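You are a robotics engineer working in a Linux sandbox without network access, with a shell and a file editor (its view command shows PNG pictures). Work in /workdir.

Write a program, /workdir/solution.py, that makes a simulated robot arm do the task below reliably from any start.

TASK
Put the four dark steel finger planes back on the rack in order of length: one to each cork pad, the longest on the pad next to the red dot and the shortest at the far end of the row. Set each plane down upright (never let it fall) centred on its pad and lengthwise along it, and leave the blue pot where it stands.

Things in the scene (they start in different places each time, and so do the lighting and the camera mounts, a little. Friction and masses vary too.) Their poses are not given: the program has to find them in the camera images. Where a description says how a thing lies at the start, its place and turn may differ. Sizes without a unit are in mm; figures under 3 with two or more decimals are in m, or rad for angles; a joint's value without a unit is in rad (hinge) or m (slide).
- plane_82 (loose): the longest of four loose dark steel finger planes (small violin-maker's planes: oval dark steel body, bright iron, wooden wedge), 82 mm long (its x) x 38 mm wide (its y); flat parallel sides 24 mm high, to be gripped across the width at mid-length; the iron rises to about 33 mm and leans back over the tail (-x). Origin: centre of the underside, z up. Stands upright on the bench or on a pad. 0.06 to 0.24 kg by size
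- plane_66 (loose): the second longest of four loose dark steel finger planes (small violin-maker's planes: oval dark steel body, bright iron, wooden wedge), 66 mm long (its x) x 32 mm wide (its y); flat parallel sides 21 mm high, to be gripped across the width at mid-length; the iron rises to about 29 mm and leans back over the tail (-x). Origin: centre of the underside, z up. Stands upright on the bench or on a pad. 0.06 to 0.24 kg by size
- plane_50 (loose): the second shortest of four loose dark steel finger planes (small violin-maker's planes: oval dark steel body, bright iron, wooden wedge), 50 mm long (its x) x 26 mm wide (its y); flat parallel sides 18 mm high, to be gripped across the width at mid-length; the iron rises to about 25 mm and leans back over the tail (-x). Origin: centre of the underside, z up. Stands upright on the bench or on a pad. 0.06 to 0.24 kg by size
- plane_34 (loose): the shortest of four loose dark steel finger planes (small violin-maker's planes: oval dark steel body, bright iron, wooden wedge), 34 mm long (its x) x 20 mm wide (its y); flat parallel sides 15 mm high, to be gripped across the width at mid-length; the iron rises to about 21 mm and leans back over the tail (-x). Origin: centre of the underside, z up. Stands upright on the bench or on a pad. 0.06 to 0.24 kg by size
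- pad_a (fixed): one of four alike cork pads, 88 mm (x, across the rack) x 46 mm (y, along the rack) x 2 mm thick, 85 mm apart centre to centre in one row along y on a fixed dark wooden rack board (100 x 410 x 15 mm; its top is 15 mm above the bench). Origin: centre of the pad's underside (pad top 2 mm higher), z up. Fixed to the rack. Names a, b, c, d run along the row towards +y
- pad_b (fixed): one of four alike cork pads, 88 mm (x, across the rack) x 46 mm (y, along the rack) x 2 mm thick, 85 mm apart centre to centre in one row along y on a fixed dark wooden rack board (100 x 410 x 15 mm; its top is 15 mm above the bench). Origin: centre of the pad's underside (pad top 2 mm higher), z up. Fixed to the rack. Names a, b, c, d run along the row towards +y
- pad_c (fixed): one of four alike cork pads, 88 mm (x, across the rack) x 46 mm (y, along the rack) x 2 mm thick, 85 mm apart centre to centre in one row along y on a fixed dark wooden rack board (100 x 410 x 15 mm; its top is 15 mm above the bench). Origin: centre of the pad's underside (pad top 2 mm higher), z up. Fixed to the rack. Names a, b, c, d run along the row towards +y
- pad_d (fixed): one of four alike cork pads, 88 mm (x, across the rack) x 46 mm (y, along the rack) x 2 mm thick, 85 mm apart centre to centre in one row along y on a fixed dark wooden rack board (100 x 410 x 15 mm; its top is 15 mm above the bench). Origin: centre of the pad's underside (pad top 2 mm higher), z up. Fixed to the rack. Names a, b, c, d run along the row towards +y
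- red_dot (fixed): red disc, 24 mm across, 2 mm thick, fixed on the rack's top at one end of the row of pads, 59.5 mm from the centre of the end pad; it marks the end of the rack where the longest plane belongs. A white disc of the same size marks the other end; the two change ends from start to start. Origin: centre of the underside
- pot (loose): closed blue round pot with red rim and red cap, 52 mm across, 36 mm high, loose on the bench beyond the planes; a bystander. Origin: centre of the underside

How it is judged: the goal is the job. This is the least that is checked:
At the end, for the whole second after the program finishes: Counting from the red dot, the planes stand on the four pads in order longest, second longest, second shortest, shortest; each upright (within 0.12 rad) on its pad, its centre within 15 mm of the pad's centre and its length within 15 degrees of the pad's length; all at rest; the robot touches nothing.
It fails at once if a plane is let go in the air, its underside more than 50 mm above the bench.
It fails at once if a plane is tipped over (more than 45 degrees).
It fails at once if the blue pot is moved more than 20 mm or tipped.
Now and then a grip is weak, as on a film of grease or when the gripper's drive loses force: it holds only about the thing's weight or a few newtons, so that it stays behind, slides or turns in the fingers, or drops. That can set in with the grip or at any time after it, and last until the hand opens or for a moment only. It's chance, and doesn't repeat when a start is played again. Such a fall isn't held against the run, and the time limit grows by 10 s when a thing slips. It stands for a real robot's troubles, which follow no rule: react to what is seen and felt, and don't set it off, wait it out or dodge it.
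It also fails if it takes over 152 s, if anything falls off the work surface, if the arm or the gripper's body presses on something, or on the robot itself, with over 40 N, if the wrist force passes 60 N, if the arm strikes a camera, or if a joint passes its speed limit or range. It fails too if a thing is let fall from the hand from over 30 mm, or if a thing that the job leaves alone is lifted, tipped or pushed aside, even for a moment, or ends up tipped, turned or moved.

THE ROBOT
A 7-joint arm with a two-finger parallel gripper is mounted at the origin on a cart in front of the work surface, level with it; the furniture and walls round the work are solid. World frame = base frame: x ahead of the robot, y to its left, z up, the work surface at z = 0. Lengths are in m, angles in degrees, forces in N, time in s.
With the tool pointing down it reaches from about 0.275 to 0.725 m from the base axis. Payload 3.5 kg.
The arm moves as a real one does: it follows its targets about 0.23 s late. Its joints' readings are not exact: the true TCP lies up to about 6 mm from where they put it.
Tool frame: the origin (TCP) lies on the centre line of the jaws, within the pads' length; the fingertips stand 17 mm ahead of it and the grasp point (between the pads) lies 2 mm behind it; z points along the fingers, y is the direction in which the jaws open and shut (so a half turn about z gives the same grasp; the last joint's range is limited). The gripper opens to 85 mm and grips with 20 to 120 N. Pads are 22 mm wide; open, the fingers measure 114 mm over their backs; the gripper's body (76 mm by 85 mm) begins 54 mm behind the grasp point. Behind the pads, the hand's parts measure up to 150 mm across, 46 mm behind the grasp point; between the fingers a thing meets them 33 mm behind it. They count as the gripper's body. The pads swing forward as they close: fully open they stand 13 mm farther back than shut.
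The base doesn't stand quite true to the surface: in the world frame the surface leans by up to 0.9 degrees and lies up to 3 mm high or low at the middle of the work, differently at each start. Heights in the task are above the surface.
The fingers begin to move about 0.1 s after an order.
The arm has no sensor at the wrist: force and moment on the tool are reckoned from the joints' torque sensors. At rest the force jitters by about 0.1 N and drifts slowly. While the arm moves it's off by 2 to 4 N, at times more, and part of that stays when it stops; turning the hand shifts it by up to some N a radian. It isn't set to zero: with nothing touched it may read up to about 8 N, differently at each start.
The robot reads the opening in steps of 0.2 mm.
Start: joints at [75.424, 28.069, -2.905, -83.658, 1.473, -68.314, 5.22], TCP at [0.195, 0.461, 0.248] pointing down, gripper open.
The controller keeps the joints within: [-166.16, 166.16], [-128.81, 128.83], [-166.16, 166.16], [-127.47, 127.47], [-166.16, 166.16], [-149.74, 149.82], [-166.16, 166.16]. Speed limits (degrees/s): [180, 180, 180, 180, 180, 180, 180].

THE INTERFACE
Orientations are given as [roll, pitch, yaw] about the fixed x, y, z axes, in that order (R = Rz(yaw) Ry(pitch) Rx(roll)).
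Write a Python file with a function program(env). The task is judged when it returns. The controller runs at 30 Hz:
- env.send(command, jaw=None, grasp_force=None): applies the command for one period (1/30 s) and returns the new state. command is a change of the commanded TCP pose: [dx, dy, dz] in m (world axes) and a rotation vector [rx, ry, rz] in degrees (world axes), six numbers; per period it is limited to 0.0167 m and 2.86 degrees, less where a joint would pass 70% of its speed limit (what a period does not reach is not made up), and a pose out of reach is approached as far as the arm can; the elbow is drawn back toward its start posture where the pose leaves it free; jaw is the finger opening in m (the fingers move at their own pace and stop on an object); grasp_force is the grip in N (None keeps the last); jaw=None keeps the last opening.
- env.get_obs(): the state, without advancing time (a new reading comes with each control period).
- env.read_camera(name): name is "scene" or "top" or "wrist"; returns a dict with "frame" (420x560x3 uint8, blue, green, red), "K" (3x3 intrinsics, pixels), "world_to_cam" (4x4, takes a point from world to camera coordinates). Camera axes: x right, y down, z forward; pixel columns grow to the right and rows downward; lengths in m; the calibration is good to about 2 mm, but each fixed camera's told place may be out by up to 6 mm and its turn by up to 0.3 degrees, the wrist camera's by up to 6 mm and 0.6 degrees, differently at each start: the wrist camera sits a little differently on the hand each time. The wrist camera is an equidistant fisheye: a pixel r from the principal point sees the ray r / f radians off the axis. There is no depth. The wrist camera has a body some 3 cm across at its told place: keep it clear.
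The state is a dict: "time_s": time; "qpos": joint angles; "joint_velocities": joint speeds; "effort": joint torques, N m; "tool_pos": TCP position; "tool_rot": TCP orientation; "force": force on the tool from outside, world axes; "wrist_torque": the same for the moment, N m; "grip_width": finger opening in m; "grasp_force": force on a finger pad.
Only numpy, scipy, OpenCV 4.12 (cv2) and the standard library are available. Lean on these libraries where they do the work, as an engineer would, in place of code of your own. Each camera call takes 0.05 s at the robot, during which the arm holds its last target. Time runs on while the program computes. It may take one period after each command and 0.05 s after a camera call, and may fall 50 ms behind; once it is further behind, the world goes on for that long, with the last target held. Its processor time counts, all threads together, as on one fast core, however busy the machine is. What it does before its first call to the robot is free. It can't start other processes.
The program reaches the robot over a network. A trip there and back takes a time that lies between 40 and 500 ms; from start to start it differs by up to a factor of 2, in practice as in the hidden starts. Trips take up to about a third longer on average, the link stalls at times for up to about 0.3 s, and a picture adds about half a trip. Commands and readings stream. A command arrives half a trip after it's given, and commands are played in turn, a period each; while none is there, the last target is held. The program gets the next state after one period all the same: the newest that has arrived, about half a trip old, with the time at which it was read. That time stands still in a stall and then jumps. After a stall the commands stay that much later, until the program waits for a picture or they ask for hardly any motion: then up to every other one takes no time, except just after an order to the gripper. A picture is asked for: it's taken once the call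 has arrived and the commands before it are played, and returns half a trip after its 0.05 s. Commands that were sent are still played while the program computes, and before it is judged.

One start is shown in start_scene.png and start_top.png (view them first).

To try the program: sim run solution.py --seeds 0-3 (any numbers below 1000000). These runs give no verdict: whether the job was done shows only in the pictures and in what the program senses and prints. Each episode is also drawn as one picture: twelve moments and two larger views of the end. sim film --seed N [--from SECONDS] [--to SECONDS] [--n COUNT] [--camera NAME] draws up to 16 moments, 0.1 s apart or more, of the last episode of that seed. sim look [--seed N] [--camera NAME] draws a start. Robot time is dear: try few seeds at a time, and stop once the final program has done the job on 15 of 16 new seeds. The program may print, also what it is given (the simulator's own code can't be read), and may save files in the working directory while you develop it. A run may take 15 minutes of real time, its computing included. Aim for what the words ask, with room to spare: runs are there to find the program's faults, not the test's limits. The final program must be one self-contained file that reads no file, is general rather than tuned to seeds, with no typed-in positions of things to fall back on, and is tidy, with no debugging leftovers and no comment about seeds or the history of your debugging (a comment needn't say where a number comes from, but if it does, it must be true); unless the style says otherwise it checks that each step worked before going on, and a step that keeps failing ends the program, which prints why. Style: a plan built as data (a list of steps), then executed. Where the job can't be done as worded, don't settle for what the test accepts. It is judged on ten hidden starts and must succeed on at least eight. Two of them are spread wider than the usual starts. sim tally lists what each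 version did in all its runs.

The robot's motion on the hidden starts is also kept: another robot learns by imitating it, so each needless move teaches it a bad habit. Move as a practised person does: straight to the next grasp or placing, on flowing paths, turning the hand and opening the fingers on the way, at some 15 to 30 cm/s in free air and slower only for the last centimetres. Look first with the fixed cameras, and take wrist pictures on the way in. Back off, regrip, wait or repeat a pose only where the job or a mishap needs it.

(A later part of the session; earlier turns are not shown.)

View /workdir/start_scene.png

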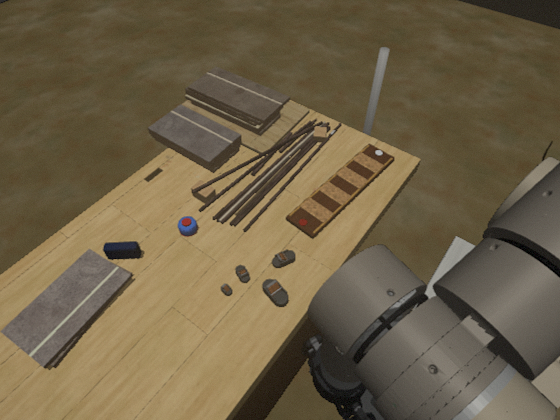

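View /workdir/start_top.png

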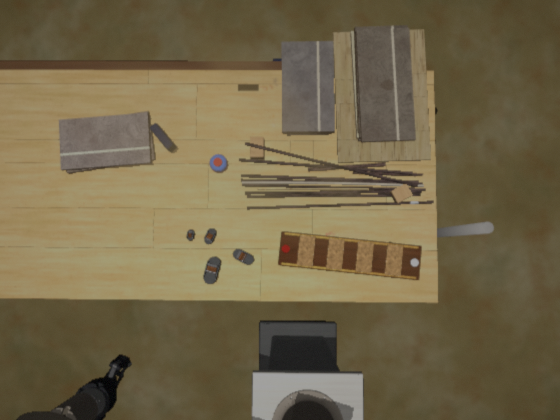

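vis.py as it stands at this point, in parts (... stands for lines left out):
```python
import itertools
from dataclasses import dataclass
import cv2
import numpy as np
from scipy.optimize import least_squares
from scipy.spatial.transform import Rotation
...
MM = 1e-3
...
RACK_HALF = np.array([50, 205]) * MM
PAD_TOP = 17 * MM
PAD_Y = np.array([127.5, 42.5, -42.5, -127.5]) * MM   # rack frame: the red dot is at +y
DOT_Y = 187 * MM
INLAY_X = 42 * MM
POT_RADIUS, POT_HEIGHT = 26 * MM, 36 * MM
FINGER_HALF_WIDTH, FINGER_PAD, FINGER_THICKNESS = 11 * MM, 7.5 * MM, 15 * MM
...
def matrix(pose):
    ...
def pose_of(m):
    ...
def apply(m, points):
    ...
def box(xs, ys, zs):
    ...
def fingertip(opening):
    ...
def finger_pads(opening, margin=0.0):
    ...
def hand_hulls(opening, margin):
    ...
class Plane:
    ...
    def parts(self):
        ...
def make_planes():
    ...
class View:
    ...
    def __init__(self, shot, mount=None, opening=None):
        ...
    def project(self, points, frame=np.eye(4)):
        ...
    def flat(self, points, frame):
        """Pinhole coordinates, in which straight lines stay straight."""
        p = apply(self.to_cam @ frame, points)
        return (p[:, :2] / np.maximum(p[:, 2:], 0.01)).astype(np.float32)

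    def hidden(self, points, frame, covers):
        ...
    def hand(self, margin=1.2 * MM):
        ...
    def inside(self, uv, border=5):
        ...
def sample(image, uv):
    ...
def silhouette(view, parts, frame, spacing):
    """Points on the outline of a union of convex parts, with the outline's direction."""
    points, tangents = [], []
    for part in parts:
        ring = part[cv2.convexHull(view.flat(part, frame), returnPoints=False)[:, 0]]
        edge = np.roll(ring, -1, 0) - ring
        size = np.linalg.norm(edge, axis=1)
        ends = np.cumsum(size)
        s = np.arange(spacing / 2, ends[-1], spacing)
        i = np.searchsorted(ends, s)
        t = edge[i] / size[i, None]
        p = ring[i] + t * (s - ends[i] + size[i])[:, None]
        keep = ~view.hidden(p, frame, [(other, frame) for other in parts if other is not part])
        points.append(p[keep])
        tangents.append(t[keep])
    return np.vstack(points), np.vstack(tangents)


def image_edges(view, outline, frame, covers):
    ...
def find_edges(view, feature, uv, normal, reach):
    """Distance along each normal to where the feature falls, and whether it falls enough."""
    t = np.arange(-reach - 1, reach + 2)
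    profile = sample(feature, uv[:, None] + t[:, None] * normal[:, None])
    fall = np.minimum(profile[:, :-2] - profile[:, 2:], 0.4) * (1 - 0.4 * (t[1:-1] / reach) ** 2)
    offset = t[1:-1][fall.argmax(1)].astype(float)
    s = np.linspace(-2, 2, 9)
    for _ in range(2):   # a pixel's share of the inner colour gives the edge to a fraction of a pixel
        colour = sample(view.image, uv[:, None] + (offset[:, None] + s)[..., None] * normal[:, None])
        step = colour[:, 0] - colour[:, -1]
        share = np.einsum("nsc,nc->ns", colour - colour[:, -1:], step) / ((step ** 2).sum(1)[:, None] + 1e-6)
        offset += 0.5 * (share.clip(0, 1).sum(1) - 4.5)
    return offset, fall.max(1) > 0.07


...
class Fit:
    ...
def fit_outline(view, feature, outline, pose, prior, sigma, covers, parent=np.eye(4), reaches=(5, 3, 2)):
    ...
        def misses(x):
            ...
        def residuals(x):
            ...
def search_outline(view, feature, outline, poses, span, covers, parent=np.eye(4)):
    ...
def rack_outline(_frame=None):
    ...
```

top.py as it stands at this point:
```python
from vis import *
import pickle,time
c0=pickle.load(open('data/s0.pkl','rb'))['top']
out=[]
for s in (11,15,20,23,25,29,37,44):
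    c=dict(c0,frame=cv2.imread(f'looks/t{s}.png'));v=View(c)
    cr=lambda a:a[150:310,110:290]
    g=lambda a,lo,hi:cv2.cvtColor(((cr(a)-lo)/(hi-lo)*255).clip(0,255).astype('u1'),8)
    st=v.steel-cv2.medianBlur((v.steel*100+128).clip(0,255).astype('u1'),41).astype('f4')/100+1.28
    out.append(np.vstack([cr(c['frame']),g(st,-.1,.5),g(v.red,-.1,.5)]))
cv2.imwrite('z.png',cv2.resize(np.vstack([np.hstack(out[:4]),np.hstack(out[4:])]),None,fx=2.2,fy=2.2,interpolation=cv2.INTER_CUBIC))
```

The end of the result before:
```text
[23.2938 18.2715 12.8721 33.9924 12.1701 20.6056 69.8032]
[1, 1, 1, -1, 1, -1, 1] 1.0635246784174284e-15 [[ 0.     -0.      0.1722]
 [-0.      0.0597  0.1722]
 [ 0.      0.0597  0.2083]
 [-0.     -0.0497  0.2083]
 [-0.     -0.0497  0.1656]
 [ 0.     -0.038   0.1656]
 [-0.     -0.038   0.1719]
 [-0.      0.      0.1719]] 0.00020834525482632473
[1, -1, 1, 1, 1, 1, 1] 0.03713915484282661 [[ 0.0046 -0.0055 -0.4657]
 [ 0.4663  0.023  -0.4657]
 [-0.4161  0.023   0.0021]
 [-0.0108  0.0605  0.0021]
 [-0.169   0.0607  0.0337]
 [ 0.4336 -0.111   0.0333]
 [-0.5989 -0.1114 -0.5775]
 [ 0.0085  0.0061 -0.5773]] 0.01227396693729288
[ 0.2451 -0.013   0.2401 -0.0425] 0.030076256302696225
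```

```bash
cd /workdir; cat > solution.py <<'E'
"""Put four finger planes back on their rack in order of length.

The top camera gives the layout. On the way in to each grasp and each placing, a wrist picture
is matched with outline models of the planes and the rack. The fingers, seen in the same
pictures, correct the wrist camera's mount. Each plane is set down by touch.

Units are m, rad, s and N. A pose is [x, y, z, roll, pitch, yaw]. The "hand" frame is the tool
frame turned half about its x, so that its z points up like that of the things it handles.
"""
import itertools
from collections import Counter, deque
from dataclasses import dataclass

import cv2
import numpy as np
from scipy.optimize import least_squares, linear_sum_assignment
from scipy.spatial.transform import Rotation

cv2.setNumThreads(1)
MM = 1e-3

# Things. In the rack's frame, z is 0 on the bench and the red dot lies towards +y.
PLANE_SIZES = [(82, 38, 24, 33), (66, 32, 21, 29), (50, 26, 18, 25), (34, 20, 15, 21)]
RACK_HALF = np.array([50, 205]) * MM
PAD_TOP = 17 * MM
PAD_Y = np.array([127.5, 42.5, -42.5, -127.5]) * MM
DOT_Y = 187 * MM
INLAY_X = 41 * MM
POT_RADIUS, POT_HEIGHT = 26 * MM, 36 * MM

# Robot.
PERIOD = 1 / 30
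START_TCP = np.array([0.195, 0.461, 0.248])
UPPER_ARM, FOREARM = 0.417, 0.331
REACH = (0.27, 0.745)
FLIP = np.diag([1.0, -1.0, -1.0, 1.0])
FINGER_HALF_WIDTH, FINGER_THICKNESS = 11 * MM, 16 * MM

# Handling.
CRUISE, LOOK_SPEED, ACCELERATION = 0.28, 0.12, 0.7
TURN_RATE = np.radians(70)
GRIP_FORCE, TOUCH_FORCE, BUMP_FORCE = 30.0, 4.5, 15.0
JAW_MARGIN = 9 * MM       # between each open finger and the plane
TIP_CLEARANCE = 4.5 * MM  # between the fingertips and the surface
TRAVEL_HEIGHT = 0.115     # of the TCP, with the hand empty
CARRY_CLEARANCE = 27 * MM
SEATED_WITHIN, SEATED_TURN = 7 * MM, np.radians(7)
GOOD_FIT = 0.6
MAX_MISHAPS = 4           # for any one plane


class Mishap(Exception):
    """A step did not work; the job goes on after a fresh look."""


class Failure(Exception):
    """The job cannot go on."""


# ------------------------------------------------------------------ geometry

def matrix(pose):
    m = np.eye(4)
    m[:3, :3] = Rotation.from_euler("xyz", pose[3:]).as_matrix()
    m[:3, 3] = pose[:3]
    return m


def pose_of(m):
    return np.r_[m[:3, 3], Rotation.from_matrix(m[:3, :3]).as_euler("xyz")]


def level(xyz, yaw=0.0):
    return np.r_[xyz, 0.0, 0.0, yaw]


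def up(height):
    return level([0.0, 0.0, height])


def apply(m, points):
    return points @ m[:3, :3].T + m[:3, 3]


def wrap(angle, turn=2 * np.pi):
    return (angle + turn / 2) % turn - turn / 2


def ease(s):
    s = np.clip(s, 0, 1)
    return s * s * (3 - 2 * s)


def box(xs, ys, zs):
    return np.array(list(itertools.product(xs, ys, zs)), float)


def both_sides(part):
    return [part, part * [1, -1, 1]]


def tip_depth(opening):
    """How far the fingertips hang below the TCP; the pads swing on 57.5 mm links."""
    return np.sqrt((57.5 * MM) ** 2 - (opening / 2 - 5.8 * MM) ** 2) - 40.2 * MM


def finger_pads(opening, margin=0.0):
    x, half, tip = 10 * MM + margin, opening / 2, -tip_depth(opening)
    return both_sides(box((-x, x), (half - margin, half + 6.9 * MM + margin), (tip - margin, tip + 37 * MM)))


def hand_parts(opening):
    """Convex pieces that cover what the hand hides from the wrist camera."""
    half, tip = opening / 2, -tip_depth(opening)
    finger = np.vstack([box((-8 * MM, 8 * MM), (half + 4 * MM, half + 16 * MM), [tip + 7 * MM]),
                        box((-13 * MM, 13 * MM), (half + 1 * MM, half + 19 * MM), [tip + 40 * MM])])
    links = np.vstack([box((-19 * MM, 19 * MM), (half, half + 32 * MM), [tip + 47 * MM]),
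                       box((-19 * MM, 19 * MM), (10 * MM, 65 * MM), [85 * MM])])
    palm = box((-38 * MM, 21 * MM), (-45 * MM, 45 * MM), (64 * MM, 90 * MM))
    return finger_pads(opening, 1.3 * MM) + both_sides(finger) + both_sides(links) + [palm]


def finger_footprint(opening):
    xs = np.linspace(-FINGER_HALF_WIDTH, FINGER_HALF_WIDTH, 3)
    return np.vstack(both_sides(box(xs, opening / 2 + np.linspace(0, FINGER_THICKNESS, 3), [0])))


class Plane:
    def __init__(self, size, pad_y):
        self.name, self.pad_y = f"plane_{size[0]}", pad_y
        self.length, self.width, self.side, self.height = np.array(size) * MM
        self.pose = None
        self.seen = False   # by the wrist camera
        r, a = self.width / 2, np.linspace(-np.pi / 2, np.pi / 2, 11)
        end = np.vstack([np.c_[self.length / 2 - r + r * np.cos(a), r * np.sin(a), 0 * a], box([0], (-r, r), [0])])
        nose = np.vstack([end, end + [0, 0, 0.72 * self.side]])
        tail = np.vstack([-end, -end + [0, 0, 0.52 * self.side]])
        x, y = 0.312 * self.length - 2 * MM, r - 4.4 * MM
        cheek = box((-x, x), (r - 3 * MM, r), (0, self.side))
        iron = np.vstack([box([1.4 * MM - 0.76 * self.side], (-y, y), [self.height]),
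                          box((0, self.side / 2), (-y, y), [self.side / 2])])
        self.sole = np.vstack([end, -end])
        self.parts = [nose, tail, *both_sides(cheek), iron]

    def outline(self, view, frame):
        return silhouette(view, self.parts, frame, self.length / 30)

    def cover(self, frame):
        """The plane, a little enlarged, as something that hides what lies behind it."""
        return np.vstack(self.parts) * [1.08, 1.15, 1], frame

    def distance(self, points):
        p = apply(np.linalg.inv(matrix(self.pose)), points)
        along = np.maximum(np.abs(p[:, 0]) - (self.length - self.width) / 2, 0)
        return np.hypot(along, p[:, 1]) - self.width / 2


def rack_edges():
    """Points on the edges of pads, inlays and dots, with directions that keep the redder side inside."""
    rows = []
    for side in (-1, 1):
        for y, x in itertools.product(PAD_Y, np.linspace(-36 * MM, 36 * MM, 13)):
            rows.append([x, y + side * 23 * MM, PAD_TOP - MM, -side, 0, 0])
        for gap, y in itertools.product(np.arange(-2, 3) * 85 * MM, np.linspace(-14 * MM, 14 * MM, 7)):
            rows.append([side * INLAY_X, gap + y, PAD_TOP - 2 * MM, 0, -side, 0])
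        for a in np.linspace(0, 2 * np.pi, 16, endpoint=False):
            c, s = np.cos(a), np.sin(a)
            rows.append([12 * MM * c, side * DOT_Y + 12 * MM * s, PAD_TOP - MM, side * s, -side * c, 0])
    return np.hsplit(np.array(rows), 2)


RACK_EDGES = rack_edges()


def rack_outline(_view, _frame):
    return RACK_EDGES


def finger_outline(view, frame):
    """The fingertips and the pads' inner faces, which the links don't hide."""
    points, tangents = silhouette(view, finger_pads(view.opening), frame, MM)
    above_tip = points[:, 2] + tip_depth(view.opening)
    inner = np.abs(points[:, 1]) < view.opening / 2 + MM
    keep = (above_tip < 6 * MM) | (inner & (above_tip < 25 * MM))
    return points[keep], tangents[keep]


# ------------------------------------------------------------------ pictures

class View:
    """A picture and its camera; for the wrist camera also the hand's pose and opening."""

    def __init__(self, shot, mount=None, opening=None):
        self.image = shot["frame"].astype(np.float32)
        self.focal, self.centre = np.diag(shot["K"])[:2], shot["K"][:2, 2]
        self.to_cam = np.array(shot["world_to_cam"], float)
        self.fisheye, self.opening, self.hand_covers = mount is not None, opening, []
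        if self.fisheye:
            self.hand = np.linalg.inv(mount @ self.to_cam)
            self.hand_covers = [(part, self.hand) for part in hand_parts(opening)]
        # Colour ratios are the same in light and shade; burnt-out pixels belong to the bench.
        b, g, r = cv2.split(cv2.log(self.image + 4))
        self.steel = np.where(self.image[..., 2] > 250, np.minimum(b - r, -0.4), b - r)
        self.red = r - g

    def project(self, points, frame=np.eye(4)):
        p = apply(self.to_cam @ frame, points)
        if self.fisheye:
            r = np.hypot(p[..., :1], p[..., 1:2]) + 1e-12
            return p[..., :2] / r * np.arctan2(r, p[..., 2:]) * self.focal + self.centre
        return p[..., :2] / p[..., 2:] * self.focal + self.centre

    def flat(self, points, frame):
        """Pinhole coordinates, in which straight lines stay straight."""
        p = apply(self.to_cam @ frame, points)
        return (p[:, :2] / np.maximum(p[:, 2:], 0.01)).astype(np.float32)

    def hidden(self, points, frame, covers):
        """Which points lie within the outline of any cover, given as (vertices, frame)."""
        p, hit = self.flat(points, frame), np.zeros(len(points), bool)
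        for vertices, at in covers:
            hull = cv2.convexHull(self.flat(vertices, at))[:, 0]
            e, d = np.roll(hull, -1, 0) - hull, p[:, None] - hull
            hit |= (e[:, 0] * d[..., 1] - e[:, 1] * d[..., 0] > 0).all(1)
        return hit

    def inside(self, uv, border=5):
        return ((uv > border) & (uv < np.array(self.red.shape[::-1]) - 1 - border)).all(-1)

    def shows(self, plane):
        """Whether nearly all of the plane should be in sight."""
        frame = matrix(plane.pose)
        clear = self.inside(self.project(plane.sole, frame)) & ~self.hidden(plane.sole, frame, self.hand_covers)
        return clear.mean() > 0.85


def sample(image, uv):
    return cv2.remap(image, uv.astype(np.float32), None, cv2.INTER_LINEAR, borderMode=cv2.BORDER_REPLICATE)


def silhouette(view, parts, frame, spacing):
    """Points on the outline of a union of convex parts, with the outline's direction."""
    points, tangents = [], []
    for part in parts:
        ring = part[cv2.convexHull(view.flat(part, frame), returnPoints=False)[:, 0]]
        edge = np.roll(ring, -1, 0) - ring
        size = np.linalg.norm(edge, axis=1)
        ends = np.cumsum(size)
        s = np.arange(spacing / 2, ends[-1], spacing)
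        i = np.searchsorted(ends, s)
        t = edge[i] / size[i, None]
        p = ring[i] + t * (s - ends[i] + size[i])[:, None]
        keep = ~view.hidden(p, frame, [(other, frame) for other in parts if other is not part])
        points.append(p[keep])
        tangents.append(t[keep])
    return np.vstack(points), np.vstack(tangents)


@dataclass
class Fit:
    pose: np.ndarray
    quality: float = 0.0   # share of the visible outline found within a pixel


class Matcher:
    """Matches a model's outline with the places where a colour feature falls off outwards."""

    def __init__(self, view, feature, outline, covers=(), parent=np.eye(4)):
        self.view, self.feature, self.outline, self.covers, self.parent = view, feature, outline, covers, parent

    def visible(self, pose):
        """The outline's visible points, their pixels and their outward normals."""
        view, frame = self.view, self.parent @ matrix(pose)
        points, tangents = self.outline(view, frame)
        uv = view.project(points, frame)
        t = view.project(points + 0.5 * MM * tangents, frame) - uv
        normal = np.c_[t[:, 1], -t[:, 0]] / (np.linalg.norm(t, axis=1, keepdims=True) + 1e-9)
        keep = view.inside(uv) & ~view.hidden(points, frame, self.covers)
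        return points[keep], uv[keep], normal[keep]

    def edges(self, uv, normal, reach):
        """Distance along each normal to the edge, and whether there is one."""
        t = np.arange(-reach - 1, reach + 2)
        profile = sample(self.feature, uv[:, None] + t[:, None] * normal[:, None])
        fall = np.minimum(profile[:, :-2] - profile[:, 2:], 0.4) * (1 - 0.4 * (t[1:-1] / reach) ** 2)
        offset = t[1:-1][fall.argmax(1)].astype(float)
        s = np.linspace(-2, 2, 9)
        for _ in range(2):   # the pixels' share of the inner colour gives the fraction of a pixel
            colour = sample(self.view.image, uv[:, None] + (offset[:, None] + s)[..., None] * normal[:, None])
            step = colour[:, 0] - colour[:, -1]
            share = np.einsum("nsc,nc->ns", colour - colour[:, -1:], step) / ((step ** 2).sum(1)[:, None] + 1e-6)
            offset += 0.5 * (share.clip(0, 1).sum(1) - 4.5)
        return offset, fall.max(1) > 0.07

    def search(self, poses, span):
        """The best of several poses, each also slid in x and y by up to span."""
        best_score, best = -1.0, poses[0]
        for pose in poses:
            points, uv, normal = self.visible(pose)
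            if len(points) < 10:
                continue
            some = slice(None, None, len(points) // 60 + 1)
            points, uv, normal = points[some], uv[some], normal[some]
            slopes = np.stack([self.view.project(points, self.parent @ matrix(pose + MM * axis)) - uv
                               for axis in np.eye(6)[:2]]) / MM
            step = 3 / np.median(np.linalg.norm(slopes, axis=2))
            grid = np.arange(-int(span / step), int(span / step) + 1) * step
            shifts = np.stack(np.meshgrid(grid, grid), -1).reshape(-1, 2)
            moved = uv + np.tensordot(shifts, slopes, 1)
            fall = sample(self.feature, moved - 2.5 * normal) - sample(self.feature, moved + 2.5 * normal)
            score = fall.clip(-0.25, 0.25).mean(1)
            if score.max() > best_score:
                best_score, best = score.max(), pose + np.r_[shifts[score.argmax()], 0, 0, 0, 0]
        return best

    def fit(self, start, sigma, reaches=(5, 3, 2)):
        """Refine a pose; sigma is the doubt in each of its coordinates, 0 for a known one."""
        pose, sigma = np.array(start, float), np.array(sigma, float)
        free = sigma > 0
        for reach in reaches:
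            points, uv, normal = self.visible(pose)
            if len(points) < 10:
                return Fit(pose)
            offset, found = self.edges(uv, normal, reach)
            wanted = (uv * normal).sum(1) + offset

            def misses(x):
                pose[free] = start[free] + x * sigma[free]
                return ((self.view.project(points, self.parent @ matrix(pose)) * normal).sum(1) - wanted)[found]

            def residuals(x):
                r = misses(x) / (0.2 * reach)
                return np.r_[np.sign(r) * np.sqrt(np.log1p(r * r)), x]

            x = least_squares(residuals, (pose - start)[free] / sigma[free], method="lm", ftol=1e-3, max_nfev=60).x
            quality = (np.abs(misses(x)) < 1).sum() / len(points)
        return Fit(pose, quality)


class Map:
    """A picture redrawn as seen from straight above, for things at a given height."""
    CELL = 2 * MM

    def __init__(self, view, centre, half, height):
        self.origin = np.asarray(centre) - half
        xs, ys = (o + np.arange(int(2 * h / self.CELL)) * self.CELL for o, h in zip(self.origin, half))
        points = np.dstack([*np.meshgrid(xs, ys), np.full((len(ys), len(xs)), height)])
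        uv = view.project(points)
        self.valid = view.inside(uv)
        self.steel, self.red = sample(view.steel, uv), sample(view.red, uv)
        self.points = points

    def blobs(self, mask, smallest, largest):
        """Centre, direction, length, width and cells of each patch within the areas given in mm^2."""
        contours, _ = cv2.findContours(mask.astype(np.uint8), cv2.RETR_EXTERNAL, cv2.CHAIN_APPROX_SIMPLE)
        for contour in contours:
            hull = cv2.convexHull(contour)
            m = cv2.moments(hull)
            if smallest < m["m00"] * (self.CELL / MM) ** 2 < largest:
                spread, axes = np.linalg.eigh(np.array([[m["mu20"], m["mu11"]], [m["mu11"], m["mu02"]]]) / m["m00"])
                width, length = (3.85 * np.sqrt(spread) + 1) * self.CELL
                centre = self.origin + np.array([m["m10"], m["m01"]]) / m["m00"] * self.CELL
                cells = cv2.fillConvexPoly(np.zeros(mask.shape, np.uint8), hull, 1) > 0
                yield Blob(centre, np.arctan2(axes[1, 1], axes[0, 1]), length, width, cells)

    def contrast(self, feature):
        """The feature above that of the bench round about."""
        coarse = (cv2.resize(feature, None, fx=1 / 3, fy=1 / 3) * 100 + 128).clip(0, 255).astype(np.uint8)
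        local = cv2.resize(cv2.medianBlur(coarse, 25), feature.shape[::-1]) / 100 - 1.28
        return feature - np.maximum(local, np.median(feature[self.valid]) - 0.05)

    def steel_blobs(self, excluded):
        """Grey patches, each cut out at half its own contrast."""
        contrast = np.where(self.valid & ~excluded, self.contrast(self.steel), 0).astype(np.float32)
        grey = (contrast > np.maximum(0.08, 0.45 * cv2.dilate(contrast, np.ones((11, 11))))).astype(np.uint8)
        return list(self.blobs(cv2.morphologyEx(grey, cv2.MORPH_CLOSE, np.ones((3, 3))), 150, 4500))


@dataclass
class Blob:
    centre: np.ndarray
    yaw: float
    length: float
    width: float
    cells: np.ndarray


# ------------------------------------------------------------------ what is known of the scene

class Scene:
    def __init__(self, view):
        self.planes = [Plane(size, y) for size, y in zip(PLANE_SIZES, PAD_Y)]
        self.heights = []   # (x, y, z, sigma) of the bench as measured
        self.rack_seen = False
        top = Map(view, (0.55, 0.0), np.array([0.35, 0.78]), 15 * MM)
        self.rack = self.find_rack(view, top)
        self.pot = self.find_pot(top)
        self.find_planes(top)

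    @staticmethod
    def find_rack(view, top):
        """Try every direction from every red spot for the pattern of pads."""
        gaps, pads = box((-0.02, 0, 0.02), np.arange(-1, 2) * 85 * MM, [PAD_TOP]), box((-0.02, 0, 0.02), PAD_Y, [PAD_TOP])
        yaws = np.radians(np.arange(0, 360, 2))
        turns = Rotation.from_euler("z", yaws).as_matrix()
        matcher, fits = Matcher(view, view.red, rack_outline), []
        redness = top.red - cv2.morphologyEx(top.red, cv2.MORPH_OPEN, np.ones((17, 17)))
        for dot in top.blobs((redness > np.maximum(0.2, 0.5 * cv2.dilate(redness, np.ones((15, 15))))) & top.valid, 200, 800):
            centres = np.r_[dot.centre, 0] - turns[:, :, 1] * DOT_Y
            wood, cork = (sample(view.red, view.project(centres[:, None] + p @ turns.transpose(0, 2, 1))) for p in (gaps, pads))
            i = (np.percentile(wood, 25, axis=1) - np.median(cork, axis=1)).argmax()
            fits.append(matcher.fit(level(centres[i], yaws[i]), [0.01, 0.01, 0, 0, 0, 0.05], (3, 2)))
        best = max(fits, key=lambda fit: fit.quality, default=Fit(None))
        if best.quality < 0.45:
            raise Failure("the rack and its red dot are not to be seen")
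        return best.pose

    @staticmethod
    def find_pot(top):
        rings = [b for b in top.blobs((top.steel > 0.25) & top.valid, 1200, 3500) if b.length < 1.3 * b.width]
        return max(rings, key=lambda b: top.red[b.cells].max()).centre if rings else None

    def find_planes(self, top):
        """Planes are the grey patches with a reddish wedge; their sizes tell them apart."""
        radius = np.hypot(top.points[..., 0], top.points[..., 1])
        excluded = (radius < REACH[0]) | (radius > REACH[1] + 0.06)
        if self.pot is not None:
            excluded |= np.linalg.norm(top.points[..., :2] - self.pot, axis=2) < POT_RADIUS + 6 * MM
        blobs = [b for b in top.steel_blobs(excluded)
                 if np.percentile(top.red[b.cells], 95) - np.percentile(top.red[b.cells], 30) > 0.12]
        misfit = np.array([[abs(np.log(b.length / p.length)) + abs(np.log(b.width / p.width)) for b in blobs]
                           for p in self.planes])
        rows, columns = linear_sum_assignment(misfit)
        if len(rows) < len(self.planes) or misfit[rows, columns].max() > 0.7:
            raise Failure("the four planes are not all to be seen")
        for plane, column in zip(self.planes, columns):
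            xy = blobs[column].centre
            plane.pose = level(np.r_[xy, self.support(xy)], blobs[column].yaw)

    def bench(self, xy):
        """Height of the bench: a nearly level plane through the measurements."""
        rows, values = [np.diag(1 / np.array([5 * MM, 0.012, 0.012]))], [np.zeros(3)]
        for x, y, z, sigma in self.heights:
            rows.append(np.array([[1, x - xy[0], y - xy[1]]]) / sigma)
            values.append([z / sigma])
        return np.linalg.lstsq(np.vstack(rows), np.concatenate(values), rcond=None)[0][0]

    def rack_distance(self, points):
        beyond = np.abs(apply(np.linalg.inv(matrix(self.rack)), points)[:, :2]) - RACK_HALF
        return np.linalg.norm(beyond.clip(0), axis=1) + beyond.max(1).clip(None, 0)

    def support(self, xy):
        return self.bench(xy) + PAD_TOP * (self.rack_distance(np.r_[xy, 0][None])[0] < 0)

    def pad(self, plane):
        return level(apply(matrix(self.rack), np.array([0, plane.pad_y, PAD_TOP])), wrap(self.rack[5], np.pi))

    def obstacles(self, points, without):
        """For each thing but one plane, its top's height and its least distance from the points."""
        things = [(p.pose[2] + p.height, p.distance(points).min()) for p in self.planes if p is not without]
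        things.append((self.bench(self.rack[:2]) + PAD_TOP, self.rack_distance(points).min()))
        if self.pot is not None:
            distance = np.linalg.norm(points[:, :2] - self.pot, axis=1).min() - POT_RADIUS
            things.append((self.bench(self.pot) + POT_HEIGHT, distance))
        return things

    def tallest(self, points, without, margin):
        return max([top for top, distance in self.obstacles(points, without) if distance < margin], default=-1.0)

    def finger_room(self, plane):
        """How far each finger can stand off the plane's side."""
        points = apply(matrix(plane.pose), finger_footprint(plane.width))
        return min([d for top, d in self.obstacles(points, plane) if top > plane.pose[2] + TIP_CLEARANCE], default=1.0)

    def misplacement(self, plane):
        pad = self.pad(plane)
        return np.linalg.norm(plane.pose[:2] - pad[:2]), abs(wrap(plane.pose[5] - pad[5], np.pi))

    def seated(self, plane):
        distance, turn = self.misplacement(plane)
        return distance < SEATED_WITHIN and turn < SEATED_TURN and np.hypot(*plane.pose[3:5]) < 0.1

    def pad_free(self, plane):
        points = apply(matrix(self.pad(plane)), np.vstack([plane.sole, finger_footprint(plane.width)]))
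        return all(p.distance(points).min() > 4 * MM for p in self.planes if p is not plane)

    def covers(self, view, without=None):
        near = [p for p in self.planes if p is not without and view.inside(view.project(p.pose[:3]), -30)]
        return view.hand_covers + [p.cover(matrix(p.pose)) for p in near]

    def fit_plane(self, view, plane, guess, span, turns, lean=0.0):
        """Look for a plane near a guess, either way round."""
        matcher = Matcher(view, view.steel, plane.outline, view.hand_covers)
        start = matcher.search([guess + level([0, 0, 0], turn) for turn in turns], span)
        sigma = [0.01, 0.01, 6 * MM, lean, lean, 0.2]
        fits = [matcher.fit(start + level([0, 0, 0], turn), sigma) for turn in (0, np.pi)]
        return max(fits, key=lambda fit: fit.quality + 0.1 * np.tanh(wedge_lean(view, plane, fit.pose) / (2 * MM)))

    def update_plane(self, view, plane):
        """Measure a plane that should stand about where it was last seen; say whether it does."""
        span, turns = (8 * MM, [0]) if plane.seen else (24 * MM, [-0.2, 0, 0.2])
        fit = self.fit_plane(view, plane, plane.pose, span, turns, 0.1 * plane.pose[3:5].any())
        if fit.quality < GOOD_FIT or abs(fit.pose[2] - plane.pose[2]) > 12 * MM:
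            return False
        if not any(p.seen for p in self.planes):   # the top camera's error is common to all it saw
            shift = fit.pose[:2] - plane.pose[:2]
            for xy in [p.pose[:2] for p in self.planes] + [self.rack[:2]] + [self.pot] * (self.pot is not None):
                xy += shift
        self.accept(view, plane, fit.pose)
        return True

    def accept(self, view, plane, pose):
        """Take over a measured pose, moved along the line of sight to the surface it stands on."""
        plane.pose, plane.seen = pose, True
        if pose[3:5].any():
            return
        if self.rack_distance(pose[None, :3])[0] > 0:
            self.heights.append((*pose[:3], 0.07 * MM / plane.length))
        sight = pose[:3] + [0, 0, plane.side / 2] - np.linalg.inv(view.to_cam)[:3, 3]
        pose[:3] += sight * (self.support(pose[:2]) - pose[2]) / sight[2]

    def update_rack(self, view, covers, at):
        """Measure the rack; the result is best near the point given."""
        matcher = Matcher(view, view.red, rack_outline, covers)
        start = matcher.search([self.rack], 8 * MM if self.rack_seen else 22 * MM)
        fit = matcher.fit(start, [0.01, 0.01, 6 * MM, 0.01, 0.01, 0.03])
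        if fit.quality < GOOD_FIT:
            return False
        self.rack, self.rack_seen = fit.pose, True
        self.heights.append((*apply(matrix(self.rack), np.array([0, at, 0])), MM))
        return True

    def find_lost(self, view, plane, lost):
        """Look for a plane anywhere in a wrist picture, leaning on something if need be."""
        seen = Map(view, view.hand[:2, 3], np.array([0.24, 0.24]), self.bench(view.hand[:2, 3]) + 15 * MM)
        covers = view.hand_covers + [p.cover(matrix(p.pose)) for p in self.planes if p not in lost]
        coarse = seen.points[::2, ::2]
        hidden = view.hidden(coarse.reshape(-1, 3), np.eye(4), covers).reshape(coarse.shape[:2])
        hidden = cv2.resize(hidden.astype(np.uint8), seen.valid.shape[::-1]) > 0
        blobs = [b for b in seen.steel_blobs(hidden) if b.length < 1.5 * plane.length and b.width > 0.4 * plane.width]
        best = Fit(None)
        for blob in sorted(blobs, key=lambda b: np.linalg.norm(b.centre - plane.pose[:2]))[:4]:
            guess = level(np.r_[blob.centre, self.support(blob.centre)], blob.yaw)
            fit = self.fit_plane(view, plane, guess, 20 * MM, np.radians(np.arange(0, 180, 15)))
            if fit.quality < 0.85:
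                leaning = self.fit_plane(view, plane, fit.pose, 3 * MM, [0], 0.2)
                fit = leaning if leaning.quality > fit.quality + 0.1 else fit
            if fit.quality > best.quality and abs(fit.pose[2] - guess[2]) < 20 * MM:
                best = fit
            if best.quality > 0.85:
                break
        if best.quality > GOOD_FIT:
            self.accept(view, plane, best.pose)
        return best.quality > GOOD_FIT


def wedge_lean(view, plane, pose):
    """How far the wooden wedge is seen behind the plane's middle; positive if the pose is the right way round."""
    xs = np.linspace(-1, 1, 31) * min(0.9 * plane.side, 0.36 * plane.length)
    points = box(xs, np.linspace(-0.12, 0.12, 3) * plane.width, [plane.side])
    wood = sample(view.red, view.project(points, matrix(pose))[None])[0] > 0.3
    return -points[wood, 0].mean() if wood.any() else 0.0


# ------------------------------------------------------------------ motion

def arc(start, goal, top, rise, drop, bend):
    """A path up, across and down with rounded corners; rise and drop are its upright ends.

    The hand turns on the way across, and bend is the greatest length of a corner.
    """
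    a, b = start[:3], goal[:3]
    over_a, over_b = np.r_[a[:2], max(top, a[2])], np.r_[b[:2], max(top, b[2])]
    across = over_b - over_a
    corner = across * min(0.5, bend / (np.linalg.norm(across) + 1e-9))
    a1, b1 = np.r_[a[:2], min(a[2] + rise, over_a[2])], np.r_[b[:2], min(b[2] + drop, over_b[2])]
    t = np.linspace(0, 1, 40)[:, None]

    def curve(p, q, r):
        return (1 - t) ** 2 * p + 2 * t * (1 - t) * q + t ** 2 * r

    middle = np.vstack([curve(a1, over_a, over_a + corner), curve(over_b - corner, over_b, b1)])
    points = np.vstack([a, middle, b])
    s = distances(points)
    even = np.linspace(0, s[-1], int(s[-1] / (1.5 * MM)) + 3)
    turned = ease((even - s[1]) / (s[-2] - s[1] + 1e-9))[:, None]
    xyz = np.stack([np.interp(even, s, c) for c in points.T], 1)
    return np.hstack([xyz, start[3:] + turned * (goal[3:] - start[3:])])


def distances(path):
    return np.r_[0, np.cumsum(np.linalg.norm(np.diff(path[:, :3], axis=0), axis=1))]


def split(path, remaining):
    s = distances(path)
    i = min(np.searchsorted(s, s[-1] - remaining), len(path) - 3)
    return path[:i + 1], path[i:]


def retarget(path, goal, drop):
    """Bend a path to a new goal, finishing the change before its last upright stretch."""
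    s = distances(path)
    return path + ease(s / max(s[-1] - drop, 0.3 * s[-1]))[:, None] * (goal - path[-1])


def timed(path, start_speed, end_speed):
    """One pose per period along a path, within the limits of speed, turning and acceleration."""
    s = distances(path)
    ds = np.diff(s) + 1e-9
    stretch = ((path[:, :3] ** 2).sum(1) - UPPER_ARM ** 2 - FOREARM ** 2) / (2 * UPPER_ARM * FOREARM)
    turning = np.maximum(np.linalg.norm(np.diff(path[:, 3:], axis=0), axis=1), np.abs(np.diff(np.arccos(stretch.clip(-1, 0.98)))))
    v = np.minimum(CRUISE, TURN_RATE * ds / (turning + 1e-9))
    v = np.minimum(np.r_[start_speed, v], np.r_[v, end_speed])
    heading = np.diff(path[:, :3], axis=0) / ds[:, None]
    curvature = np.linalg.norm(np.diff(heading, axis=0), axis=1) / ds[1:]
    v[1:-1] = np.minimum(v[1:-1], np.sqrt(1.5 * ACCELERATION / (curvature + 1e-9)))
    v = np.minimum(v, np.minimum(start_speed + 0.04 + 6 * s, end_speed + 0.03 + 4.5 * (s[-1] - s)))
    for i in range(len(ds)):
        v[i + 1] = min(v[i + 1], np.sqrt(v[i] ** 2 + 2 * ACCELERATION * ds[i]))
    for i in reversed(range(len(ds))):
        v[i] = min(v[i], np.sqrt(v[i + 1] ** 2 + 2 * ACCELERATION * ds[i]))
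    t = np.r_[0, np.cumsum(2 * ds / (v[1:] + v[:-1] + 1e-9))]
    ticks = np.linspace(0, t[-1], int(t[-1] / PERIOD) + 2)[1:]
    return np.stack([np.interp(ticks, t, c) for c in path.T], 1)


class Arm:
    def __init__(self, env):
        self.env, self.state = env, env.get_obs()
        self.target = level(self.pose()[:3], self.pose()[5])
        if np.linalg.norm(self.target[:3] - START_TCP) < 0.012:   # commands count from the start pose, not its reading
            self.target[:3] = START_TCP
        self.jaw, self.speed = None, 0.0
        self.history = deque([self.state], 15)
        self.picture_times = []

    def pose(self, state=None):
        state = state or self.state
        return pose_of(matrix(np.r_[state["tool_pos"], np.radians(state["tool_rot"])]) @ FLIP)

    @property
    def opening(self):
        return self.state["grip_width"]

    @property
    def trip(self):
        """Time for a message to the robot and back."""
        return max(0.04, (np.median(self.picture_times) - 0.05) / 1.5)

    def push(self, state=None):
        return (state or self.state)["force"][2]

    def usual_push(self):
        return np.median([self.push(state) for state in self.history])

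    def step(self, pose):
        turn = Rotation.from_euler("xyz", pose[3:]) * Rotation.from_euler("xyz", self.target[3:]).inv()
        command = np.r_[pose[:3] - self.target[:3], turn.as_rotvec(degrees=True)]
        self.state = self.env.send(command, jaw=self.jaw, grasp_force=GRIP_FORCE)
        self.target, self.speed = np.array(pose), np.linalg.norm(command[:3]) / PERIOD
        self.history.append(self.state)

    def follow(self, path, end_speed=0.0, each=None):
        if len(path) > 1:
            for pose in timed(path, self.speed, end_speed):
                self.step(pose)
                if each:
                    each()

    def hold(self, seconds, until=None):
        for _ in range(round(seconds / PERIOD)):
            self.step(self.target)
            if until and until():
                return True
        return False

    def rest(self):
        """Wait for the arm to stop, and count further commands from where it is."""
        self.hold(0.6 + self.trip)
        pose = self.pose()
        self.target[:3] = pose[:3]
        self.target[5] += wrap(pose[5] - self.target[5])

    def picture(self, name):
        before = self.env.get_obs()["time_s"]
        shot = self.env.read_camera(name)
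        self.state = self.env.get_obs()
        self.picture_times.append(self.state["time_s"] - before)
        return shot

    def lower_to_touch(self, depth, each=None):
        """Sink until the hand is borne, slowly enough for the link's delay; say whether it is."""
        speed, floor = 2.8 * MM / (0.35 + 1.3 * self.trip), self.target[2] - depth
        free = self.usual_push()
        while self.target[2] > floor:
            stalled = self.history[-1]["time_s"] == self.history[-3]["time_s"]
            self.step(self.target - up(0 if stalled else speed * PERIOD))
            if each:
                each()
            if min(self.push(), self.push(self.history[-2])) > free + TOUCH_FORCE:
                self.step(self.target + up(np.clip(self.pose()[2] - self.target[2], 0, 4 * MM)))
                return True
            free += 0.03 * np.clip(self.push() - free, -1, 1)
        return False


# ------------------------------------------------------------------ the steps

class Job:
    def __init__(self, env):
        self.arm = Arm(env)
        top = self.arm.picture("top")
        wrist = self.arm.picture("wrist")
        self.told_mount = np.linalg.inv(wrist["world_to_cam"] @ matrix(self.arm.pose()))
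        self.mount_errors = []
        self.scene = Scene(View(top))
        self.wrist_view(wrist, calibrate=True)
        self.held = None   # the gripped plane's pose in the hand frame

    def wrist_view(self, shot=None, calibrate=False):
        """A wrist picture whose camera is placed by where it sees the fingers."""
        view = View(shot or self.arm.picture("wrist"), self.told_mount, self.arm.opening)
        if calibrate and len(self.mount_errors) < 3:
            matcher = Matcher(view, view.steel, finger_outline, parent=view.hand)
            start = level(self.mount_errors[-1]) if self.mount_errors else matcher.search([up(z) for z in (-4 * MM, 0, 4 * MM)], 9 * MM)
            fit = matcher.fit(start, [5 * MM, 5 * MM, 5 * MM, 0, 0, 0.01])
            if fit.quality > 0.75:
                self.mount_errors.append(fit.pose[:3])
        if self.mount_errors:
            error = matrix(level(np.median(self.mount_errors, axis=0)))
            view.to_cam = view.to_cam @ view.hand @ error @ np.linalg.inv(view.hand)
        return view

    def grasp_pose(self, plane, yaw_near=None):
        """The hand across the plane's middle, the way round that needs the least turning."""
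        x, y, z = apply(matrix(plane.pose), np.array([0, 0, plane.side / 2])) - [0, 0, plane.side / 2]
        if yaw_near is None:
            facing, now, then = np.arctan2(y, x), self.arm.target[5], self.scene.pad(plane)[5]
            yaws = [facing + wrap(plane.pose[5] + turn - facing) for turn in (0, np.pi)]
            yaw = min((a for a in yaws if abs(a - facing) < np.radians(140)), key=lambda a: abs(a - now) + abs(a - then))
        else:
            yaw = yaw_near + wrap(plane.pose[5] - yaw_near, np.pi)
        if np.hypot(x, y) > REACH[1]:
            raise Failure(f"{plane.name} is out of reach")
        fingers = apply(matrix(level([x, y, 0], yaw)), finger_footprint(plane.width))
        if self.scene.rack_distance(fingers).min() < -3 * MM:
            z = max(z, self.scene.bench((x, y)) + PAD_TOP - 2 * MM)
        return level([x, y, z + TIP_CLEARANCE + tip_depth(plane.width)], yaw)

    def jaw_for(self, plane):
        return plane.width + 2 * np.clip(self.scene.finger_room(plane) - 2 * MM, 4 * MM, JAW_MARGIN)

    def approach(self, plane):
        """Fly to the plane, measure it on the way in and come down round it."""
        arm, scene = self.arm, self.scene
        goal, drop = self.grasp_pose(plane), 35 * MM
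        clear = min(arm.target[2] + 28 * MM, TRAVEL_HEIGHT - 10 * MM)
        way_in, way_down = split(arc(arm.target, goal, TRAVEL_HEIGHT, 30 * MM, drop, 0.1), 72 * MM)

        def open_once_clear():
            if arm.target[2] > clear:
                arm.jaw = plane.width + 2 * JAW_MARGIN

        arm.follow(way_in, LOOK_SPEED, open_once_clear)
        view = self.wrist_view(calibrate=True)
        if not scene.update_plane(view, plane):
            raise Mishap("it is not where it was seen")
        for other in scene.planes:
            if not other.seen and view.shows(other):
                scene.update_plane(view, other)
        plane.pose[2] = plane.pose[2] if plane.pose[3:5].any() else scene.support(plane.pose[:2])
        arm.jaw, free = self.jaw_for(plane), arm.usual_push()

        def feel():
            if arm.push() > free + BUMP_FORCE:
                raise Mishap("the fingers met something on the way down")

        arm.follow(retarget(way_down, self.grasp_pose(plane, goal[5]), drop), each=feel)

    def grip(self, plane):
        arm = self.arm
        arm.hold(0.07)
        arm.jaw = 0.0

        def closed():
            older = arm.history[-3]
            steady = arm.state["time_s"] > older["time_s"] and abs(arm.opening - older["grip_width"]) < 0.3 * MM
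            return steady and arm.opening < plane.width + 3 * MM

        arm.hold(1.2 + 2 * arm.trip, closed)
        if abs(arm.opening - plane.width) > 3 * MM:
            raise Mishap(f"the fingers closed to {arm.opening / MM:.0f} mm")
        self.held = pose_of(np.linalg.inv(matrix(arm.pose())) @ matrix(plane.pose))
        self.held[[1, 3]] = 0   # the jaws centre and square it
        self.held[5] -= wrap(self.held[5], np.pi)

    def watch_grip(self, plane):
        if self.arm.opening < plane.width - 3 * MM:
            raise Mishap("it slipped from the fingers")

    def placing_pose(self, plane, site):
        """The hand's pose at which the held plane, levelled as far as may be, touches the site."""
        wanted = pose_of(matrix(site + level([0, 0, 0], self.held[5])) @ np.linalg.inv(matrix(self.held)))
        wanted[4] = np.clip(wanted[4], -0.5, 0.5)
        wanted[5] = site[5] + wrap(wanted[5] - site[5])
        lowest = np.vstack([apply(matrix(self.held), plane.sole), *finger_pads(plane.width)])
        return wanted + up(site[2] - apply(matrix(wanted), lowest)[:, 2].min())

    def carrying_path(self, plane, goal):
        """As low as the things on the way allow."""
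        start = self.arm.target
        load = np.vstack([plane.sole, finger_footprint(plane.width)])
        swept = np.array([apply(matrix(start + s * (goal - start)), load) for s in np.linspace(0, 1, 25)])
        gone = np.linspace(0, np.linalg.norm(goal[:2] - start[:2]), len(swept))

        def clearing(points, gap):
            return self.scene.tallest(points.reshape(-1, 3), plane, 10 * MM) + gap - self.held[2]

        top = max(clearing(swept, 18 * MM), goal[2] + CARRY_CLEARANCE, start[2] + 20 * MM)
        rise = max(8 * MM, clearing(swept[gone < 30 * MM], 0) - start[2])
        drop = max(6 * MM, clearing(swept[gone > gone[-1] - 30 * MM], 0) - goal[2])
        return arc(start, goal, top, rise, drop, 0.05), drop

    def measure_held(self, view, plane):
        """Where the plane now sits between the fingers: it may have slid or turned."""
        matcher = Matcher(view, view.steel, plane.outline, view.hand_covers, view.hand)
        fit = matcher.fit(self.held, [3 * MM, MM, 2 * MM, 0, 0.04, 0.02])
        if fit.quality < 0.75:
            starts = [self.held + [0, 0, dz, 0, pitch, 0] for dz in (0, -5 * MM, -10 * MM) for pitch in np.arange(-4, 5) * 0.15]
            slipped = matcher.fit(matcher.search(starts, 9 * MM), [5 * MM, MM, 5 * MM, 0, 0.15, 0.02])
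            fit = slipped if slipped.quality > fit.quality + 0.1 else fit
        return fit

    def carry(self, plane):
        """Take the plane to just above its pad, checking both on the way in."""
        arm, scene = self.arm, self.scene
        path, drop = self.carrying_path(plane, self.placing_pose(plane, scene.pad(plane)) + up(2 * MM))
        way_in, way_down = split(path, drop + 32 * MM)
        arm.follow(way_in, LOOK_SPEED, lambda: self.watch_grip(plane))
        view = self.wrist_view()
        self.watch_grip(plane)
        fit = self.measure_held(view, plane)
        if fit.quality < 0.45:
            raise Mishap("it has shifted in the fingers")
        moved = abs(fit.pose[2] - self.held[2]) > 3.5 * MM or abs(fit.pose[4] - self.held[4]) > 0.09
        axes = [0, 2, 4] if moved else [0]
        self.held[axes] = fit.pose[axes]
        covers = scene.covers(view, plane) + [plane.cover(view.hand @ matrix(self.held))]
        if not scene.update_rack(view, covers, plane.pad_y):
            raise Mishap("the rack is not to be made out")
        goal = self.placing_pose(plane, scene.pad(plane)) + up(5 * MM if moved else 2 * MM)
        arm.follow(retarget(way_down, goal, drop), 5 * MM, lambda: self.watch_grip(plane))

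    def set_down(self, plane):
        if not self.arm.lower_to_touch(14 * MM, lambda: self.watch_grip(plane)):
            raise Mishap("the pad was not felt")

    def release(self, plane):
        """Open, and see that the plane stands as it should."""
        arm, scene = self.arm, self.scene
        heading = arm.target[5] + self.held[5]
        plane.pose, self.held = level(scene.pad(plane)[:3], heading), None
        arm.jaw = self.jaw_for(plane)
        arm.hold(0.27)
        view = self.wrist_view()
        if not arm.opening > plane.width + 4 * MM and not arm.hold(1.0, lambda: arm.opening > plane.width + 4 * MM):
            raise Failure("the fingers don't open")
        fit = Matcher(view, view.steel, plane.outline, view.hand_covers).fit(plane.pose, [5 * MM, 5 * MM, MM, 0, 0, 0.1])
        if fit.quality < 0.45:
            raise Mishap("it is not seen on its pad")
        plane.pose = fit.pose
        if not scene.seated(plane):
            raise Mishap("it stands askew on its pad")

    def withdraw(self, _plane):
        """Rise to where the whole rack is in sight, and check the row."""
        arm, scene = self.arm, self.scene
        goal = level(np.r_[0.55 * arm.target[:2] + 0.45 * scene.rack[:2], 0.14], wrap(scene.rack[5], np.pi))
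        arm.follow(arc(arm.target, goal, goal[2], 40 * MM, 0, 0.1))
        view = self.wrist_view()
        scene.update_rack(view, scene.covers(view), 0)
        for plane in scene.planes:
            if view.shows(plane) and not (scene.update_plane(view, plane) and scene.seated(plane)):
                raise Mishap(f"{plane.name} is out of place")

    def put_down(self, plane):
        """Set a doubtfully held plane down by touch, on the nearer of its old place and its pad."""
        arm = self.arm
        old = level(plane.pose[:3], arm.target[5] + wrap(plane.pose[5] - arm.target[5], np.pi))
        site = min((old, self.scene.pad(plane)), key=lambda p: np.linalg.norm(p[:2] - arm.target[:2]))
        goal = level(site[:3] + [0, 0, tip_depth(plane.width) + plane.height + 4 * MM], site[5])
        arm.follow(self.carrying_path(plane, goal)[0] if np.linalg.norm(goal[:2] - arm.target[:2]) > 0.04
                   else arc(arm.target, goal, goal[2], 0, 0, 0.05))
        if not arm.lower_to_touch(plane.height + 12 * MM):
            raise Failure(f"{plane.name} could not be set down")
        plane.pose = site.copy()

    def recover(self, plane):
        """Free the hand, rise, and find the planes again."""
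        arm, scene = self.arm, self.scene
        spot = arm.pose(arm.history[-min(7, len(arm.history))])[:2]
        if self.held is not None:
            arm.hold(0.4 + arm.trip, lambda: arm.opening < 4 * MM)
            if arm.opening > 4 * MM:
                self.put_down(plane)
                spot = arm.target[:2]
            self.held = None
        if plane and arm.jaw is not None and arm.jaw < plane.width:
            arm.jaw = plane.width + 2 * JAW_MARGIN
            arm.hold(0.3)
        lost = [plane] if plane else []
        spots = [(spot, 0.14), (spot, 0.21), (plane.pose[:2] if plane else spot, 0.21), (scene.rack[:2], 0.21)]
        for xy, height in spots:
            xy = xy * min(1, (np.sqrt(0.72 ** 2 - height ** 2)) / np.linalg.norm(xy))
            arm.follow(arc(arm.target, level(np.r_[xy, height], arm.target[5]), height, 35 * MM, 0, 0.1))
            view = self.wrist_view(calibrate=True)
            lost += [p for p in scene.planes if p not in lost and view.shows(p) and not scene.update_plane(view, p)]
            for missing in list(lost):
                if scene.find_lost(view, missing, lost):
                    lost.remove(missing)
            if not lost:
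                return
        raise Failure(f"{lost[0].name} is not to be found standing upright")


# ------------------------------------------------------------------ plan and execution

def make_plan(scene):
    """The far pads are filled first, so that nothing is carried over a placed plane, unless a
    plane's pad is taken or its neighbours leave the fingers too little room."""
    waiting = [p for p in scene.planes if not scene.seated(p)]
    middle = np.mean([p.pose[:2] for p in waiting or scene.planes], axis=0)
    waiting.sort(key=lambda p: (not scene.pad_free(p), scene.finger_room(p) < 6 * MM,
                                -np.linalg.norm(scene.pad(p)[:2] - middle)))
    if waiting and not scene.pad_free(waiting[0]):
        raise Failure("planes stand on each other's pads")
    steps = ("approach", "grip", "carry", "set_down", "release")
    return [(step, plane) for plane in waiting for step in steps] + [("withdraw", None)]


def execute(job):
    plan, mishaps = make_plan(job.scene), Counter()
    while plan:
        step, plane = plan.pop(0)
        try:
            getattr(job, step)(plane)
        except Mishap as mishap:
            what = f"{step} {plane.name}" if plane else step
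            print(f"{job.arm.state['time_s']:.1f} s, {what}: {mishap}")
            mishaps[plane] += 1
            job.recover(plane)
            if mishaps[plane] > MAX_MISHAPS:
                raise Failure(f"{what} keeps failing") from mishap
            plan = make_plan(job.scene)


def program(env):
    try:
        execute(Job(env))
        print("Done: the four planes stand on their pads in order.")
    except Failure as failure:
        print(f"Stopped: {failure}.")
E
cat > t_top.py <<'E'
from solution import *
import pickle,time,glob,sys
c0=pickle.load(open('data/s0.pkl','rb'))['top']
out=[];N=len(glob.glob('looks/*'))
for s in range(1,N+1):
    c=dict(c0,frame=cv2.imread(f'looks/t{s}.png'));v=View(c);t=time.process_time()
    try: sc=Scene(v)
    except Failure as e: print(s,e);continue
    t=time.process_time()-t
    q=Matcher(v,v.red,rack_outline).fit(sc.rack,[.01,.01,0,0,0,.05],(2,)).quality
    print(s,round(t,2),round(q,2),sc.pot is not None,'r',round(max(np.hypot(*p.pose[:2]) for p in sc.planes),3),[round(sc.finger_room(p)*1e3) for p in sc.planes],[p.name[-2:] for st,p in make_plan(sc) if st=='grip'],max(p.pose[2] for p in sc.planes))
    im=cv2.resize(c['frame'],None,fx=2,fy=2)
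    for p,col in zip(sc.planes,[(0,0,255),(0,255,0),(255,0,0),(255,0,255)]):
        cv2.polylines(im,[cv2.convexHull((v.project(p.sole+[0,0,.012],matrix(p.pose))*2+1).astype('i4'))],True,col);cv2.circle(im,(v.project(sc.pad(p)[:3])*2+1).astype('i4'),4,col,-1)
    out.append(im[290:620,200:800]);cv2.putText(out[-1],str(s),(5,20),0,.7,0,2)
out=out[int(sys.argv[1]):][:24]
cv2.imwrite('z.png',np.vstack([np.hstack(out[i*4:i*4+4]) for i in range(6)]))
E
python3 t_top.py 8
```

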